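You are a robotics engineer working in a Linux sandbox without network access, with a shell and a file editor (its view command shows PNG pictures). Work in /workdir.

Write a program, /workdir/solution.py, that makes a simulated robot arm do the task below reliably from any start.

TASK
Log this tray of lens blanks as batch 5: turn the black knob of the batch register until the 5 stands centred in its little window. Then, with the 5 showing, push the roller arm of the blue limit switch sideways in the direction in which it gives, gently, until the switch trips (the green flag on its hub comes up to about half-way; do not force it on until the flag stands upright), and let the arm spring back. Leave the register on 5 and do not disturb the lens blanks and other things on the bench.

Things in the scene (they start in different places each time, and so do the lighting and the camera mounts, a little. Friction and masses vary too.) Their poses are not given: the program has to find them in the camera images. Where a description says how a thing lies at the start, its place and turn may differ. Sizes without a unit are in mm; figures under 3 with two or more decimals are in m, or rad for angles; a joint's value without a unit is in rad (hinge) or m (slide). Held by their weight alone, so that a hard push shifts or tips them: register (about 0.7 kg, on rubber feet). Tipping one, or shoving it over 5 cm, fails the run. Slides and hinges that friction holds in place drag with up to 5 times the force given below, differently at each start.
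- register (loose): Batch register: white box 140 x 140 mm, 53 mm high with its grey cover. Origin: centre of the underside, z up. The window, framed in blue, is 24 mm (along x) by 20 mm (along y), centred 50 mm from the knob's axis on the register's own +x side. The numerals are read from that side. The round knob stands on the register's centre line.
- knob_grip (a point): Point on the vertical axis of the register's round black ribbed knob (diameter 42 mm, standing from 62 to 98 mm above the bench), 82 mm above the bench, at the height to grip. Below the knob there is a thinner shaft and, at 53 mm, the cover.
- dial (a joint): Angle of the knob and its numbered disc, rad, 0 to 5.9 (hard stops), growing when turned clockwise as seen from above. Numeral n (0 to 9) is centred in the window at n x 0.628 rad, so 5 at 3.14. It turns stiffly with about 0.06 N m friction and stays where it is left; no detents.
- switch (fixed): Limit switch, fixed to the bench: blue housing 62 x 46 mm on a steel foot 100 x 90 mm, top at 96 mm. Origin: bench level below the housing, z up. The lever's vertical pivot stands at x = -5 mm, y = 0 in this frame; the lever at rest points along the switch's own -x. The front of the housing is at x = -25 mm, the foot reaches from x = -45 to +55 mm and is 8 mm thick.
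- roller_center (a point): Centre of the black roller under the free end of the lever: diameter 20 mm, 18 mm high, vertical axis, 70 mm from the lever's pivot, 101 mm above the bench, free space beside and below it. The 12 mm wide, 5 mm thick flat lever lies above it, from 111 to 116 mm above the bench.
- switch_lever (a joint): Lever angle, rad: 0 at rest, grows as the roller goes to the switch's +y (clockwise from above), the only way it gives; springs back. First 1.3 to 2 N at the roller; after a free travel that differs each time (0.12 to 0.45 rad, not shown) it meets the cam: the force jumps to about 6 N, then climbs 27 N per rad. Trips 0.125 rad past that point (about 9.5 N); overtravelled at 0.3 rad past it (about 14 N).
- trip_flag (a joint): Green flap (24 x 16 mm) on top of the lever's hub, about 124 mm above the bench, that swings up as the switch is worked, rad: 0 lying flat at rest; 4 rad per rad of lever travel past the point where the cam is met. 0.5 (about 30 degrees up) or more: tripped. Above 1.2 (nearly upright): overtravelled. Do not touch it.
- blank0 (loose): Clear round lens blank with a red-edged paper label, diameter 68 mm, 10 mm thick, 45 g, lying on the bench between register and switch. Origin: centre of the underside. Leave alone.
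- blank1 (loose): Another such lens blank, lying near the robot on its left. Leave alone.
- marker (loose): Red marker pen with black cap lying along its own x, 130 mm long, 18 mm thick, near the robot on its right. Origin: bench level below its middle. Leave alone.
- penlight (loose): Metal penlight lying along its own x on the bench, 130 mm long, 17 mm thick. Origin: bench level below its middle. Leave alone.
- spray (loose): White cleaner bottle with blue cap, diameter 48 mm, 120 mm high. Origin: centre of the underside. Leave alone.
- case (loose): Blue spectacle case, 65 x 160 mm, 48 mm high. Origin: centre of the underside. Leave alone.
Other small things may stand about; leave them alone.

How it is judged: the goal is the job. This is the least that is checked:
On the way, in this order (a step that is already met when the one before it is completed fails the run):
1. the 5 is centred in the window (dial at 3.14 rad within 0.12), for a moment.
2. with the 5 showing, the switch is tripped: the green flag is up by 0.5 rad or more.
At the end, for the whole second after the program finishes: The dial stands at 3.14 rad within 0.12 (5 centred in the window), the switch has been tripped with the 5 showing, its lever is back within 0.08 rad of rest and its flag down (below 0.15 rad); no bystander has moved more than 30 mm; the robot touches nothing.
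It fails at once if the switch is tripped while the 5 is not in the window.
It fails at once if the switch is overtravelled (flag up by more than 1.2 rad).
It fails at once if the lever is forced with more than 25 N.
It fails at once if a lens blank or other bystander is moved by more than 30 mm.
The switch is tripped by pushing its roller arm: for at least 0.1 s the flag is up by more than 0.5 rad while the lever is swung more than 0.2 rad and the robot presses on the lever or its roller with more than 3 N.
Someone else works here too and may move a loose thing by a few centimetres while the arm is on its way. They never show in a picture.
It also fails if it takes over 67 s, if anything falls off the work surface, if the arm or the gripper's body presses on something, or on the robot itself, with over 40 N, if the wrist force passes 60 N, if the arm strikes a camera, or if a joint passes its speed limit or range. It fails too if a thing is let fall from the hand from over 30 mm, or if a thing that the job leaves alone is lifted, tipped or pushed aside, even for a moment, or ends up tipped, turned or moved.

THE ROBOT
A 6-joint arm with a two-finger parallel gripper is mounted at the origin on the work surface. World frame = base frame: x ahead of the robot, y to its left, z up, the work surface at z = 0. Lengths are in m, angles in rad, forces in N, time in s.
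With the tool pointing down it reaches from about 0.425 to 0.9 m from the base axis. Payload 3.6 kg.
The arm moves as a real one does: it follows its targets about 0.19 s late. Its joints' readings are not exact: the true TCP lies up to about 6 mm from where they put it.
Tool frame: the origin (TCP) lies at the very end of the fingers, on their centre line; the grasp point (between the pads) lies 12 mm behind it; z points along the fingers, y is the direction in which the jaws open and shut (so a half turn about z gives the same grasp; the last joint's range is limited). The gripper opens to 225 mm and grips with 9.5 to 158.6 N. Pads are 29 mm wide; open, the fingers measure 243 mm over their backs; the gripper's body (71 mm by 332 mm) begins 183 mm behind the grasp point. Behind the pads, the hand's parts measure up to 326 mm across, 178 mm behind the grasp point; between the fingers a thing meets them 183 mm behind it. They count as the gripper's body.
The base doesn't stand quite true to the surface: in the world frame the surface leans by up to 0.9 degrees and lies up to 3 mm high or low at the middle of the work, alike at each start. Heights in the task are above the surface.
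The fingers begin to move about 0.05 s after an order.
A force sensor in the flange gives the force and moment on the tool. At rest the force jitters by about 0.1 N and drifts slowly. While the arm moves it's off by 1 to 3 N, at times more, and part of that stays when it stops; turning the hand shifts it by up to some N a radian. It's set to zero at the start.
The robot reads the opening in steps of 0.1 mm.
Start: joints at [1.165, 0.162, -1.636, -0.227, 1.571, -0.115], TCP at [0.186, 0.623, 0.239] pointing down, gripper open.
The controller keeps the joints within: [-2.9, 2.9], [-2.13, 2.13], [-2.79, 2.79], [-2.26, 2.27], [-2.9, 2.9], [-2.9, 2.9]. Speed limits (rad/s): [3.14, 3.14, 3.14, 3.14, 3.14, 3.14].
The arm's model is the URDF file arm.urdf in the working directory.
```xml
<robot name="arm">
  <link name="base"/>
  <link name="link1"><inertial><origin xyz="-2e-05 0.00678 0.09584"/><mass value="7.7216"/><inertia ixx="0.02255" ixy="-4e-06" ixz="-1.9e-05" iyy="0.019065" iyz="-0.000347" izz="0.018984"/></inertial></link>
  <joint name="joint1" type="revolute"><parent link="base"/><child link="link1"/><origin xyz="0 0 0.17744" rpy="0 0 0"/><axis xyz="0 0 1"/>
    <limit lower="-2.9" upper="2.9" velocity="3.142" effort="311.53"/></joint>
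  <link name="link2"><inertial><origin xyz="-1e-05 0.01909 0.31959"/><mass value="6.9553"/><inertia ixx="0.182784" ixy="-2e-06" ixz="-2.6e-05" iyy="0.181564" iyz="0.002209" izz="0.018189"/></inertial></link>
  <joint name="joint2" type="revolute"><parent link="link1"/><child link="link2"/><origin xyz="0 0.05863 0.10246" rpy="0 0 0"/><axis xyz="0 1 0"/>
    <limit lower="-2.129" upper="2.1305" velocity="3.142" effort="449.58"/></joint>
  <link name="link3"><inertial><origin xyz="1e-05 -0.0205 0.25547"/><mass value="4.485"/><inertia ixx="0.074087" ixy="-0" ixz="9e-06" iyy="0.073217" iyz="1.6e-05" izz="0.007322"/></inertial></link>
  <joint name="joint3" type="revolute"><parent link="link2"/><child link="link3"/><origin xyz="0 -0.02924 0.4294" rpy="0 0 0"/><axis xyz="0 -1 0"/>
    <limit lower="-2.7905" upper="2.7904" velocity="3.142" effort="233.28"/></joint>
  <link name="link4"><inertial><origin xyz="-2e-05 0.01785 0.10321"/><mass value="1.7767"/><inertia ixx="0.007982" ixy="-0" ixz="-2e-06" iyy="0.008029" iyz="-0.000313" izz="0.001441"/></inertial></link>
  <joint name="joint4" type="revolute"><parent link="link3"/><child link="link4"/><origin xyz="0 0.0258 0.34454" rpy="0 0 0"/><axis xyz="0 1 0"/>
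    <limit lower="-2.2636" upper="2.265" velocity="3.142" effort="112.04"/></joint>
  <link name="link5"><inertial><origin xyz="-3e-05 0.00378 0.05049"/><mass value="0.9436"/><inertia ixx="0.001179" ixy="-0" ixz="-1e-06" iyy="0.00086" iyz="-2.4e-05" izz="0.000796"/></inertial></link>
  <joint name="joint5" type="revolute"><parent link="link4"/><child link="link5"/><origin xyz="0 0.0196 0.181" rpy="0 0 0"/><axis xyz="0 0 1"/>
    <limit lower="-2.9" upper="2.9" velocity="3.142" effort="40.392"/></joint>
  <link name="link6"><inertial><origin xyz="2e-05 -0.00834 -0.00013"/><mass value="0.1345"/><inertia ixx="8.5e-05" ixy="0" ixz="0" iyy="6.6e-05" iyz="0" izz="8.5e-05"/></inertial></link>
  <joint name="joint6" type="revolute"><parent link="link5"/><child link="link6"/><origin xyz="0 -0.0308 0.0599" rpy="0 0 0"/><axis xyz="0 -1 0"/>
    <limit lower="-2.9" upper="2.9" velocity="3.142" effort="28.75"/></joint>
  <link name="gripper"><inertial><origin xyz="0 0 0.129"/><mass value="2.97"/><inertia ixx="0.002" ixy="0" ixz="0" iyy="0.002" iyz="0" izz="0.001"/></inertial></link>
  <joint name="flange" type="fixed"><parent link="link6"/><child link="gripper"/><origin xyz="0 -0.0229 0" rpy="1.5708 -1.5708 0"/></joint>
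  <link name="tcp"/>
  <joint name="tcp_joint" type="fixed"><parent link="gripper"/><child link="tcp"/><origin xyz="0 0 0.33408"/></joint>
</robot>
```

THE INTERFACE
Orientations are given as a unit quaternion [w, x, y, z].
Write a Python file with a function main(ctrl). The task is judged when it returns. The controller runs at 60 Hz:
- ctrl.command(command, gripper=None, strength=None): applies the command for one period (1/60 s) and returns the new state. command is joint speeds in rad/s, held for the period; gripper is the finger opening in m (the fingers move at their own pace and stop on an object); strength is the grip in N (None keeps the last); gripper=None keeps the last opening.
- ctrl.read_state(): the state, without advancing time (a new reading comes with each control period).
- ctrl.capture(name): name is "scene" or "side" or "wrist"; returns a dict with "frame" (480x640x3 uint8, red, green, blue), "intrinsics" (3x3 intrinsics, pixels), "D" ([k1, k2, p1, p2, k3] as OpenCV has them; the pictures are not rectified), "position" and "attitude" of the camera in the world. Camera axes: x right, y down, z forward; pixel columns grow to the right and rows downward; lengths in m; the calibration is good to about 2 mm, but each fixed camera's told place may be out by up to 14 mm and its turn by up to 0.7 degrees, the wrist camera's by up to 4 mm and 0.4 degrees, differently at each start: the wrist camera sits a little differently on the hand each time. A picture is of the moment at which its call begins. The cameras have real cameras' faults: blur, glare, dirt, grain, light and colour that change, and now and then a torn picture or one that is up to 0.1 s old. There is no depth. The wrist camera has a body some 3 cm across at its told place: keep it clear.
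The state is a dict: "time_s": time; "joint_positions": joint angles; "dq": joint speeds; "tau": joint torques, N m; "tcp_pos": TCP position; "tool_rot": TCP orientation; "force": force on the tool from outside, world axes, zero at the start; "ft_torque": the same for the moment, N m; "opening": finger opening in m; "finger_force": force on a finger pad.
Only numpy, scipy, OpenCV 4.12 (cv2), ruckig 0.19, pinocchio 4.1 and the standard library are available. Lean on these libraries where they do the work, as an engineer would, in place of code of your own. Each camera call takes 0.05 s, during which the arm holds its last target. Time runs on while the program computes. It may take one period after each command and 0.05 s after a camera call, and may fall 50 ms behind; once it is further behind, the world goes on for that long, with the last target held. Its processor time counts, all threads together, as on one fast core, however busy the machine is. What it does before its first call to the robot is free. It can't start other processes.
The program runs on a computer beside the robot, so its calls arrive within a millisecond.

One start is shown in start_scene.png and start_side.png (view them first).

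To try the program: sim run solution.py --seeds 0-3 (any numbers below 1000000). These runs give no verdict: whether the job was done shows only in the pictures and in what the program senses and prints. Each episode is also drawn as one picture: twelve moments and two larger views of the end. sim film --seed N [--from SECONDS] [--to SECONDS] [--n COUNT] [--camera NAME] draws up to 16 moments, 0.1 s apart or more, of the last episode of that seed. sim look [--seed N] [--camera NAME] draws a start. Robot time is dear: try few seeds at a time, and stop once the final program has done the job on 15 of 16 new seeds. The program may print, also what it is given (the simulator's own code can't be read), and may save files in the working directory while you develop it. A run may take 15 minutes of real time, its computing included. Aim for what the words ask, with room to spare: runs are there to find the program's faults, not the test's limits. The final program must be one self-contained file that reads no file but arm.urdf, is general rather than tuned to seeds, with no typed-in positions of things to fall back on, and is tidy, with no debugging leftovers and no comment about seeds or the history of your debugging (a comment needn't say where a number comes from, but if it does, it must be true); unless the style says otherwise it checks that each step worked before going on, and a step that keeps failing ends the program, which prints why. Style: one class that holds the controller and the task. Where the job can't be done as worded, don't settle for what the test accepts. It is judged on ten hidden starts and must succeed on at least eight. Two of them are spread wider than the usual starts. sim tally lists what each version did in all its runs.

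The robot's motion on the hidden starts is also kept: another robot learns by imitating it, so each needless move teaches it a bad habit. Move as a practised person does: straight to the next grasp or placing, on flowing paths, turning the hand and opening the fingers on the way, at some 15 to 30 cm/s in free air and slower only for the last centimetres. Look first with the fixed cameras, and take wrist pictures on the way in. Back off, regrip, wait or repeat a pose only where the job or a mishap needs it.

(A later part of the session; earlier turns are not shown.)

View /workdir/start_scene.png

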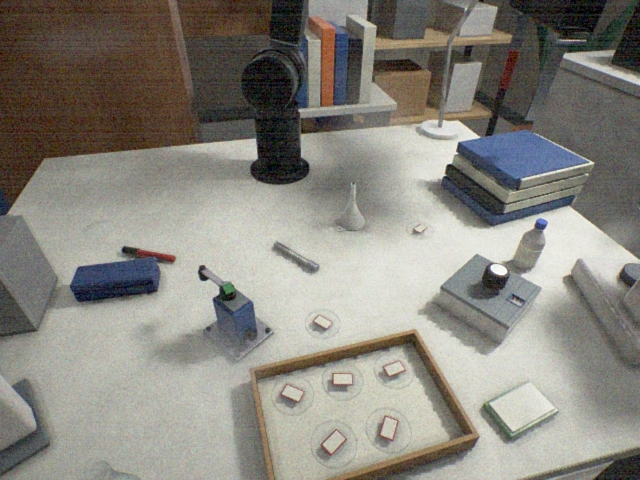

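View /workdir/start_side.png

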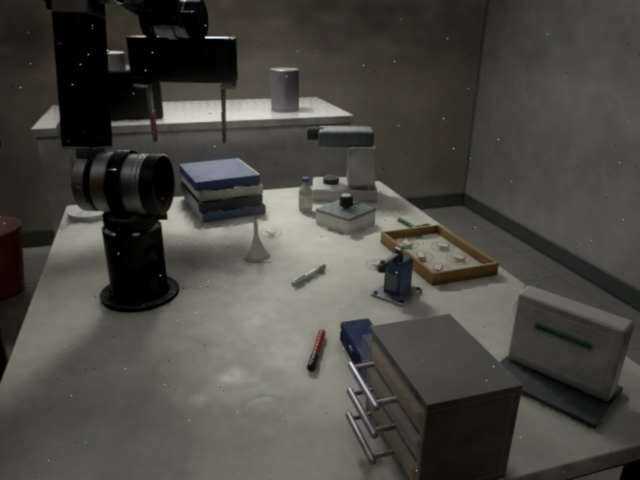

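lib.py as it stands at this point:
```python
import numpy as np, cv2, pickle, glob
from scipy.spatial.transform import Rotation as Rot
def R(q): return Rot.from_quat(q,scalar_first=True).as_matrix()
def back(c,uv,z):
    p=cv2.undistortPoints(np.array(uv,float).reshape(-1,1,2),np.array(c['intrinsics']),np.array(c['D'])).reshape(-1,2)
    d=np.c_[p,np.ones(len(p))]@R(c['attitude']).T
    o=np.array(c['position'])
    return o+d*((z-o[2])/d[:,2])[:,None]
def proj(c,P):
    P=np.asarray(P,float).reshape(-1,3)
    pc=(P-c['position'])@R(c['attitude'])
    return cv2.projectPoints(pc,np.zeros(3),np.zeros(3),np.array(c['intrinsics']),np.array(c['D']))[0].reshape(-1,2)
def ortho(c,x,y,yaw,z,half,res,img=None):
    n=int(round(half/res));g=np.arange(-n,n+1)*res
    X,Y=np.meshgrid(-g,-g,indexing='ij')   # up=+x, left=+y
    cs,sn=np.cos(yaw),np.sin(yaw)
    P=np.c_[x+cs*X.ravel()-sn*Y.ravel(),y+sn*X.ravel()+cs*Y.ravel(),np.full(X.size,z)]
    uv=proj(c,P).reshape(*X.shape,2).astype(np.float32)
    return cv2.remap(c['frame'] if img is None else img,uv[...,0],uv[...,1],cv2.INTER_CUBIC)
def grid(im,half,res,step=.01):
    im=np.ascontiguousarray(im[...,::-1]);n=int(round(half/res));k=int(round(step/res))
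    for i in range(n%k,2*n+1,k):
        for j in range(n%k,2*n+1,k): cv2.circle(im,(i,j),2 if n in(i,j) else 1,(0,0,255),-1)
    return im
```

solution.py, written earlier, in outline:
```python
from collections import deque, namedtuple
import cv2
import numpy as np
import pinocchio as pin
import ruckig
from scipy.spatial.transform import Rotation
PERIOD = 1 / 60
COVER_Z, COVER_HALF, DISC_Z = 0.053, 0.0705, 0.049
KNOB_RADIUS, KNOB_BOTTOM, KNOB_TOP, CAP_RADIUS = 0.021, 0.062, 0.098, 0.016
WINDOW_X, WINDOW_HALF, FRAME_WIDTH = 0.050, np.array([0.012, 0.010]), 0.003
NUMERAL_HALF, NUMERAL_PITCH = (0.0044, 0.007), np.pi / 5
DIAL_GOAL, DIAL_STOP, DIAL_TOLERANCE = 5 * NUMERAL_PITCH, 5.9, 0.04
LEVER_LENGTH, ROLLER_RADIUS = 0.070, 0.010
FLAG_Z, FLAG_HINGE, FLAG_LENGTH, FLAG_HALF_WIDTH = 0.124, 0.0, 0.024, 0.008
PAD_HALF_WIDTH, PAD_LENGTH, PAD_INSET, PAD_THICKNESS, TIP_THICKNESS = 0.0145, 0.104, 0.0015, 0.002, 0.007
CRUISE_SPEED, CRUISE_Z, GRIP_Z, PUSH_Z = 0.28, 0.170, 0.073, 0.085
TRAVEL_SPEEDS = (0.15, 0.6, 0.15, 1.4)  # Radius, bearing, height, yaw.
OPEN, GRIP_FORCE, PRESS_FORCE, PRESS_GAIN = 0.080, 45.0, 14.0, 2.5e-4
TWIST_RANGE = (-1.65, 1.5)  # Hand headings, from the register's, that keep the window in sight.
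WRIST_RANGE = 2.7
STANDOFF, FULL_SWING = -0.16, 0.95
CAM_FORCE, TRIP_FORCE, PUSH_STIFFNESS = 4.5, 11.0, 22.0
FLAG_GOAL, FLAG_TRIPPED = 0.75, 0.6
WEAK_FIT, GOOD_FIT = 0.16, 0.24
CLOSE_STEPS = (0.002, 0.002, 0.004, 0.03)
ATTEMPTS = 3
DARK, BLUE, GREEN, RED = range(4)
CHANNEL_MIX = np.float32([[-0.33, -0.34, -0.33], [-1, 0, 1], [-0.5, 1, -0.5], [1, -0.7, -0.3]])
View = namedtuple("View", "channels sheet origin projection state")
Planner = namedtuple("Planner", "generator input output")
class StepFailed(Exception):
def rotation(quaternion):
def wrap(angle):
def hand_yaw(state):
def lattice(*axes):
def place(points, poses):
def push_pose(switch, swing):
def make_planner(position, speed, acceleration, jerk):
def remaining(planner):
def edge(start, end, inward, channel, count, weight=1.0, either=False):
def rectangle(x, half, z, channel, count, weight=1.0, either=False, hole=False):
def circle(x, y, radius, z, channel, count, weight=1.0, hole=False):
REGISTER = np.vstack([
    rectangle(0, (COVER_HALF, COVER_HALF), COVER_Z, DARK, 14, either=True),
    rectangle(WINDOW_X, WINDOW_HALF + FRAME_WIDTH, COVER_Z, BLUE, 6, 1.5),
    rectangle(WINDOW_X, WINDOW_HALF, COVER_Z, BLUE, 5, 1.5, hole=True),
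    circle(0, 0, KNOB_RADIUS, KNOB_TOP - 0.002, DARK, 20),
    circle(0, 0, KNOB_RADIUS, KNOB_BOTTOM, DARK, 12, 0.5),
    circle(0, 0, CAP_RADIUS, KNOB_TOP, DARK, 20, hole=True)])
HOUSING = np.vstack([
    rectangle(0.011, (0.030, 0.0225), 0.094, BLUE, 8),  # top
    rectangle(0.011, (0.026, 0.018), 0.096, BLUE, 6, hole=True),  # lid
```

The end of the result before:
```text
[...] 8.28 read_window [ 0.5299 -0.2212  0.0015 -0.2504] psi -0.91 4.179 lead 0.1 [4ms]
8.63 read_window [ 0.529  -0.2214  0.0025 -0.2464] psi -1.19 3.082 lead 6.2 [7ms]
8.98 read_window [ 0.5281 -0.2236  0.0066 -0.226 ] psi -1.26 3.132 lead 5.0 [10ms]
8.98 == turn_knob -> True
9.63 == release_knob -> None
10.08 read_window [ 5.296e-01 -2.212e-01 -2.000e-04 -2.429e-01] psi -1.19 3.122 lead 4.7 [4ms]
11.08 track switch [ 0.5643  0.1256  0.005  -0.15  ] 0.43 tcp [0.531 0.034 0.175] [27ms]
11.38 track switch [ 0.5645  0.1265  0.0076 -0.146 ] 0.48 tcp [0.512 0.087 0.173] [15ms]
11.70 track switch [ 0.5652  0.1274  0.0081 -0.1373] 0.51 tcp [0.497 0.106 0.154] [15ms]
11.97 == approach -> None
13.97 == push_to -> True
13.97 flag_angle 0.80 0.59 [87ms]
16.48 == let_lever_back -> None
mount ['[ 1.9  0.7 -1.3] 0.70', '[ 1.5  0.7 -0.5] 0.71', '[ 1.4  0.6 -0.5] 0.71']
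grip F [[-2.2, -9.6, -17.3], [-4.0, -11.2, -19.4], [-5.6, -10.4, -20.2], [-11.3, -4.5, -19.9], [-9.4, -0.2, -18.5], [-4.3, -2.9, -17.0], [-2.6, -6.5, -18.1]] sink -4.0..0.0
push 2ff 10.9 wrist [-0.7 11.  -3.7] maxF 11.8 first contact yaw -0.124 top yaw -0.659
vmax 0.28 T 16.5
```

```bash
cd /workdir; cat > t6.py <<'E'
import pickle,glob,sys
from solution import *
m=pin.buildModelFromUrdf('arm.urdf');d=m.createData();f=m.getFrameId('tcp')
for tag in sys.argv[1:]:
    log,pics,ev=pickle.load(open(glob.glob('d/run_%s*'%tag)[0],'rb'));q=pics[0]['state']['joint_positions'].copy();print(tag)
    g=[i for i,l in enumerate(log) if l[1]['finger_force']>30]
    for i,(v,s,k) in enumerate(log):
        q+=v/60
        if g[0]-40<i<g[-1]+50 and i%8==0:
            pin.framesForwardKinematics(m,d,q);p=d.oMf[f].translation
            print('%.2f'%s['time_s'],'z %.4f'%s['tcp_pos'][2],'err',np.round((s['tcp_pos']-p)*1e3,1),'qerr',np.round((s['joint_positions']-q)[:5]*1e3,1),'F',np.round(s['force'],1),'sink %.1f op %.1f'%(k*1e3,s['opening']*1e3),np.round(s['tau'][1:4],1))
E
python3 t6.py 10861 10894; python3 - <<'E'
import pickle,glob
from solution import *
rows=[]
for tag,sw in(('10875',(.6116,-.2484)),('10894',(.565,.127)),('10861',(.641,-.158))):
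    log,pics,ev=pickle.load(open(glob.glob('d/run_%s*'%tag)[0],'rb'));row=[]
    import lib
    for p in (pics[0],pics[-7],pics[-5],pics[-3]):
        u=lib.proj(p,[*sw,.124])[0];im=cv2.getRectSubPix(p['frame'],(60,60),tuple(map(float,u)))[...,::-1]
        row.append(cv2.resize(np.clip(im*(240/np.percentile(im,99)),0,255).astype(np.uint8),None,fx=7,fy=7,interpolation=cv2.INTER_CUBIC))
    rows.append(np.hstack(row))
cv2.imwrite('d/v.png',np.vstack(rows))
E
```

View /workdir/d/v.png

```text
10861
3.52 z 0.1154 err [ 0.5  0.9 22.2] qerr [  1.6 -43.3  31.   66.3  -0. ] F [-0.5  1.4 -0.6] sink 0.0 op 80.0 [-11.9  19.9 -18.6]
3.66 z 0.1016 err [ 1.4  1.  24.9] qerr [  1.6 -50.1  35.6  77.5   0. ] F [-0.5  2.2  0.2] sink 0.0 op 80.0 [ -7.1  16.7 -19.2]
3.79 z 0.0870 err [ 1.7  0.6 17.6] qerr [  0.6 -36.6  22.8  51.7   0. ] F [-0.3  2.1 -0.5] sink 0.0 op 78.5 [-12.2  17.8 -18.7]
3.92 z 0.0771 err [1.4 0.3 8.3] qerr [  0.2 -17.2   8.3  19.    0. ] F [-0.4  1.9 -0.6] sink 0.0 op 63.2 [-13.2  17.7 -18. ]
4.06 z 0.0724 err [1.  0.2 3.6] qerr [ 0.  -6.9  2.6  5.3 -0. ] F [-0.4  2.1 -0.3] sink 0.0 op 45.3 [-12.5  16.9 -18. ]
4.19 z 0.0717 err [1.7 0.4 2.8] qerr [ 0.  -3.9  1.8  0.4  0.4] F [-13.2  -0.3  21.9] sink -0.1 op 41.3 [ -3.9  12.3 -17.7]
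4.33 z 0.0717 err [2.  0.4 2.5] qerr [-0.  -2.9  1.3 -1.5  0.4] F [-12.6  -0.2  22. ] sink -0.4 op 41.3 [ -4.2  12.3 -17.7]
4.46 z 0.0717 err [2.  0.5 2.2] qerr [ 0.  -2.3  0.9 -2.6  0.4] F [-12.3  -0.1  21.3] sink -0.7 op 41.3 [ -7.8  13.5 -16.6]
4.64 z 0.0717 err [2.  0.4 2. ] qerr [-0.  -1.7  0.5 -3.6  0.3] F [-9.5 -1.3 20. ] sink -0.9 op 41.3 [-12.   15.  -14.8]
4.78 z 0.0718 err [2.1 0.3 1.8] qerr [-0.  -1.2  0.2 -4.4  0.2] F [-4.8 -3.2 18.4] sink -1.1 op 41.3 [-15.   16.1 -13.6]
4.96 z 0.0718 err [2.2 0.1 1.7] qerr [-0.  -0.9  0.1 -4.9 -0.5] F [ 2.5 -2.7 14.4] sink -1.3 op 41.3 [-18.1  17.3 -12.1]
5.09 z 0.0718 err [ 2.2 -0.2  1.7] qerr [-0.4 -1.   0.1 -5.  -0.6] F [ 4.8  0.3 13.2] sink -1.3 op 41.3 [-18.8  17.7 -11.6]
5.28 z 0.0718 err [ 2.3 -0.4  1.7] qerr [-0.8 -0.9  0.  -5.  -0.7] F [ 3.9 -2.4 15.3] sink -1.3 op 41.3 [-19.   17.8 -11.5]
5.41 z 0.0718 err [ 2.3 -0.6  1.7] qerr [-0.9 -0.8 -0.  -5.2 -1.2] F [ 3.8 -2.4 15.1] sink -1.3 op 41.3 [-19.3  17.9 -11.3]
5.54 z 0.0718 err [ 2.3 -0.9  1.6] qerr [-0.9 -0.7 -0.2 -5.4 -1.9] F [ 2.6 -3.1 15.4] sink -1.4 op 41.3 [-20.1  18.2 -11. ]
5.72 z 0.0718 err [ 2.4 -1.3  1.4] qerr [-0.8 -0.4 -0.4 -5.9 -2.9] F [-0.4 -4.5 19.5] sink -1.5 op 41.3 [-21.4  18.6 -10.5]
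5.86 z 0.0718 err [ 2.4 -1.6  1.2] qerr [-0.8  0.2 -0.8 -6.9 -3.8] F [-3.7 -6.  22.4] sink -1.8 op 41.3 [-23.8  19.4  -9.7]
6.04 z 0.0718 err [ 2.4 -1.6  0.9] qerr [-0.8  0.8 -1.2 -7.8 -3.9] F [-4.6 -3.7 21.8] sink -2.0 op 41.3 [-27.8  20.9  -8.1]
6.17 z 0.0717 err [ 2.4 -1.6  0.7] qerr [-0.9  1.2 -1.6 -8.6 -3.8] F [-3.5 -0.8 19. ] sink -2.3 op 41.3 [-30.9  22.   -6.8]
6.36 z 0.0717 err [ 2.4 -1.6  0.5] qerr [-0.8  1.7 -2.  -9.5 -3.7] F [-5.2 -0.8 20.2] sink -2.5 op 41.3 [-34.3  23.3  -5.2]
6.49 z 0.0717 err [ 2.3 -1.5  0.2] qerr [ -0.8   2.3  -2.3 -10.4  -3.7] F [-3.5  1.  20.6] sink -2.7 op 41.3 [-37.2  24.4  -4.1]
6.67 z 0.0717 err [ 2.4 -1.6 -0. ] qerr [ -0.8   2.8  -2.7 -11.4  -3.7] F [-3.8  0.6 20.8] sink -3.0 op 41.3 [-41.3  25.9  -2.2]
6.81 z 0.0717 err [ 2.3 -1.6 -0.4] qerr [ -0.8   3.5  -3.2 -12.2  -3.7] F [-1.3  1.3 24.1] sink -3.3 op 41.3 [-44.4  27.1  -1.6]
6.94 z 0.0717 err [ 2.2 -1.6 -0.8] qerr [ -0.8   4.3  -3.8 -13.5  -3.7] F [ 1.4  1.6 26.4] sink -3.7 op 41.3 [-49.   28.7  -0.3]
7.12 z 0.0706 err [ 0.6 -1.6 -1.8] qerr [-0.8  4.5 -3.9 -9.7 -3.2] F [ 6.   7.3 -1.8] sink -3.7 op 47.7 [-53.6  30.6  -5.5]
7.26 z 0.0699 err [-0.6 -1.2 -0.5] qerr [-0.8 -0.  -0.6  1.1 -1.9] F [5.9 8.2 0. ] sink -1.0 op 64.7 [-56.6  34.3  -5.2]
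7.39 z 0.0699 err [-0.7 -0.9 -7.1] qerr [ -0.8  14.3 -11.4 -24.   -1.1] F [ 6.8  8.3 -0.4] sink -0.2 op 78.5 [-70.9  42.1  -3.3]
7.53 z 0.0738 err [ -2.4  -1.  -20.5] qerr [ -0.8  38.7 -34.4 -68.3  -0.5] F [ 5.3  8.1 -2. ] sink -0.0 op 79.9 [-72.6  53.1  -3.6]
7.66 z 0.0880 err [ -1.1  -0.7 -27.4] qerr [ -0.8  49.9 -49.  -96.3  -0.4] F [ 5.8  9.3 -0.6] sink 0.0 op 80.0 [-68.7  52.7  -2.9]
7.79 z 0.1068 err [ -3.3   1.1 -30. ] qerr [   3.2   44.1  -61.6 -103.8   -0.4] F [5.9 8.4 0.2] sink 0.0 op 69.7 [-64.8  54.3  -3. ]
10894
4.90 z 0.1319 err [ 1.1 -3.7 29.7] qerr [ -4.7 -45.4  46.3  83.3   0. ] F [-0.6  0.2  0.4] sink 0.0 op 80.0 [-11.4  18.3 -19.4]
5.03 z 0.1139 err [ 0.7 -5.  29.6] qerr [ -7.  -49.5  43.2  84.   -0. ] F [ 0.4 -0.2 -0.8] sink 0.0 op 80.0 [-13.8  18.2 -19.3]
5.17 z 0.0963 err [ 0.2 -4.5 20.1] qerr [ -6.7 -35.9  25.5  53.6   0. ] F [ 0.3 -0.4 -1.9] sink 0.0 op 79.5 [-18.5  19.3 -18.8]
5.30 z 0.0851 err [ 0.1 -3.7  9.7] qerr [ -5.6 -17.6   9.2  20.    0. ] F [ 0.1 -0.6 -1.5] sink 0.0 op 65.4 [-19.2  18.9 -18. ]
5.43 z 0.0796 err [ 0.2 -2.3  4.2] qerr [-3.3 -7.4  2.9  5.6 -0. ] F [ 0.1 -0.4 -0.5] sink 0.0 op 47.6 [-18.5  18.1 -18. ]
5.57 z 0.0785 err [ 1.  -2.   3.1] qerr [-1.9 -4.1  1.8  0.6 -0.2] F [-10.3   0.8  18.7] sink -0.1 op 41.3 [ -9.9  13.9 -17.4]
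5.70 z 0.0785 err [ 1.3 -2.   2.8] qerr [-1.7 -3.2  1.5 -1.1 -0.2] F [-10.8   0.6  18.8] sink -0.3 op 41.3 [ -9.7  13.5 -17.5]
5.88 z 0.0785 err [ 1.4 -2.   2.7] qerr [-1.7 -2.9  1.2 -1.8 -0.2] F [-11.    0.6  18.4] sink -0.5 op 41.3 [-11.5  14.2 -17. ]
6.07 z 0.0785 err [ 1.4 -2.   2.5] qerr [-1.6 -2.5  0.9 -2.5 -0.3] F [-12.1   0.3  19.5] sink -0.7 op 41.3 [-13.8  15.  -16. ]
6.25 z 0.0785 err [ 1.4 -1.9  2.3] qerr [-1.6 -2.1  0.6 -3.2 -0.2] F [-11.    0.5  19.4] sink -0.9 op 41.3 [-16.4  16.1 -14.9]
6.43 z 0.0785 err [ 1.4 -1.9  2.1] qerr [-1.6 -1.7  0.3 -3.9 -0.2] F [-10.3   0.8  19. ] sink -1.1 op 41.3 [-19.   17.1 -13.7]
6.57 z 0.0785 err [ 1.4 -1.9  1.8] qerr [-1.6 -1.3 -0.  -4.6 -0.1] F [-10.6   2.1  19.7] sink -1.3 op 41.3 [-21.1  17.9 -12.9]
6.75 z 0.0785 err [ 1.4 -1.9  1.6] qerr [-1.6 -0.8 -0.4 -5.4 -0. ] F [-8.8  3.3 20.2] sink -1.5 op 41.3 [-24.6  19.3 -11.3]
6.88 z 0.0785 err [ 1.4 -1.9  1.4] qerr [-1.6 -0.4 -0.7 -6.2  0. ] F [-9.4  3.4 19.1] sink -1.8 op 41.3 [-26.8  20.2 -10.4]
7.07 z 0.0785 err [ 1.4 -1.7  1.1] qerr [-1.3  0.  -1.1 -7.  -0.1] F [-11.3   1.1  20.8] sink -2.0 op 41.3 [-29.7  21.4  -9. ]
7.20 z 0.0785 err [ 1.5 -1.7  1. ] qerr [-1.2  0.4 -1.3 -7.7  0. ] F [-9.9  1.2 19.6] sink -2.2 op 41.3 [-32.3  22.4  -8. ]
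7.38 z 0.0785 err [ 1.5 -1.6  0.7] qerr [-1.1  0.8 -1.7 -8.4  0.1] F [-11.1   2.3  19.7] sink -2.4 op 41.3 [-35.1  23.6  -6.6]
7.52 z 0.0785 err [ 1.6 -1.5  0.5] qerr [-1.   1.2 -2.  -9.1  0.1] F [-8.2  2.1 17.8] sink -2.6 op 41.3 [-37.4  24.6  -5.6]
7.70 z 0.0785 err [ 1.6 -1.4  0.4] qerr [-0.8  1.5 -2.2 -9.7  0.2] F [-8.6  1.9 18.3] sink -2.8 op 41.3 [-40.   25.6  -4.4]
7.83 z 0.0785 err [ 1.6 -1.4  0.2] qerr [ -0.8   1.9  -2.5 -10.3   0.2] F [-7.5  1.9 17.9] sink -2.9 op 41.3 [-41.9  26.4  -3.6]
8.02 z 0.0785 err [ 1.7 -1.3  0. ] qerr [ -0.7   2.2  -2.7 -10.9   0.2] F [-6.8  2.3 17.9] sink -3.1 op 41.3 [-44.5  27.4  -2.4]
8.15 z 0.0785 err [ 1.7 -1.2 -0.1] qerr [ -0.6   2.4  -2.9 -11.2   0.3] F [-3.2  1.6 18.5] sink -3.2 op 41.3 [-46.   28.1  -2.1]
8.28 z 0.0785 err [ 1.7 -1.2 -0.3] qerr [ -0.5   2.8  -3.2 -11.8   0.3] F [-2.2  1.9 18.1] sink -3.4 op 41.3 [-47.8  28.8  -1.4]
8.47 z 0.0785 err [ 1.7 -1.2 -0.4] qerr [ -0.5   3.1  -3.3 -12.3   0.3] F [ 0.   1.  16.9] sink -3.5 op 41.3 [-49.9  29.7  -0.4]
8.60 z 0.0785 err [ 1.8 -1.1 -0.5] qerr [ -0.4   3.3  -3.5 -12.7   0.4] F [ 0.5  0.4 16.4] sink -3.7 op 41.3 [-51.4  30.3   0.3]
8.78 z 0.0785 err [ 1.7 -1.1 -0.7] qerr [ -0.5   3.5  -3.7 -12.9   0.4] F [ 2.8 -0.6 17.9] sink -3.8 op 41.3 [-53.   31.    0.7]
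8.92 z 0.0785 err [ 1.7 -1.1 -0.8] qerr [ -0.5   3.8  -3.9 -13.5   0.4] F [ 3.  -0.7 17.7] sink -3.9 op 41.3 [-54.6  31.6   1.4]
9.10 z 0.0784 err [ 1.7 -1.1 -0.9] qerr [ -0.4   3.9  -4.  -13.4   0.4] F [ 6.8 -3.5 13.2] sink -4.0 op 41.8 [-56.4  32.4   1.8]
9.23 z 0.0769 err [-0.5  0.  -1. ] qerr [-0.5  1.3 -2.  -2.7  0.2] F [-2.3 -4.4 -0.2] sink -2.6 op 55.9 [-64.4  36.9  -4.6]
9.37 z 0.0766 err [-0.8  0.2 -2.2] qerr [-0.5  3.1 -3.4 -4.9  0.2] F [-2.5 -4.3 -0.1] sink -0.4 op 73.7 [-58.6  37.3  -6.7]
9.50 z 0.0769 err [ -1.9   0.8 -14.2] qerr [ -0.5  23.7 -21.9 -41.6   0.2] F [-2.4 -4.1 -1.8] sink -0.1 op 79.6 [-79.1  53.8  -4.1]
9.63 z 0.0865 err [ -1.5   0.7 -24.8] qerr [ -0.5  40.9 -40.1 -77.3   0.2] F [-2.6 -3.4 -1.4] sink -0.0 op 80.0 [-76.9  53.2  -3.2]
9.77 z 0.1038 err [ -0.1  -1.5 -28.9] qerr [ -2.6  47.  -47.3 -92.5   0.2] F [-1.8 -2.9 -0.1] sink 0.0 op 73.6 [-74.4  53.8  -3.1]
9.90 z 0.1238 err [  0.7 -10.  -29.4] qerr [-15.   51.5 -42.8 -93.1   0.2] F [-2.3 -4.9  0.3] sink 0.0 op 56.5 [-73.1  54.   -3.1]
```

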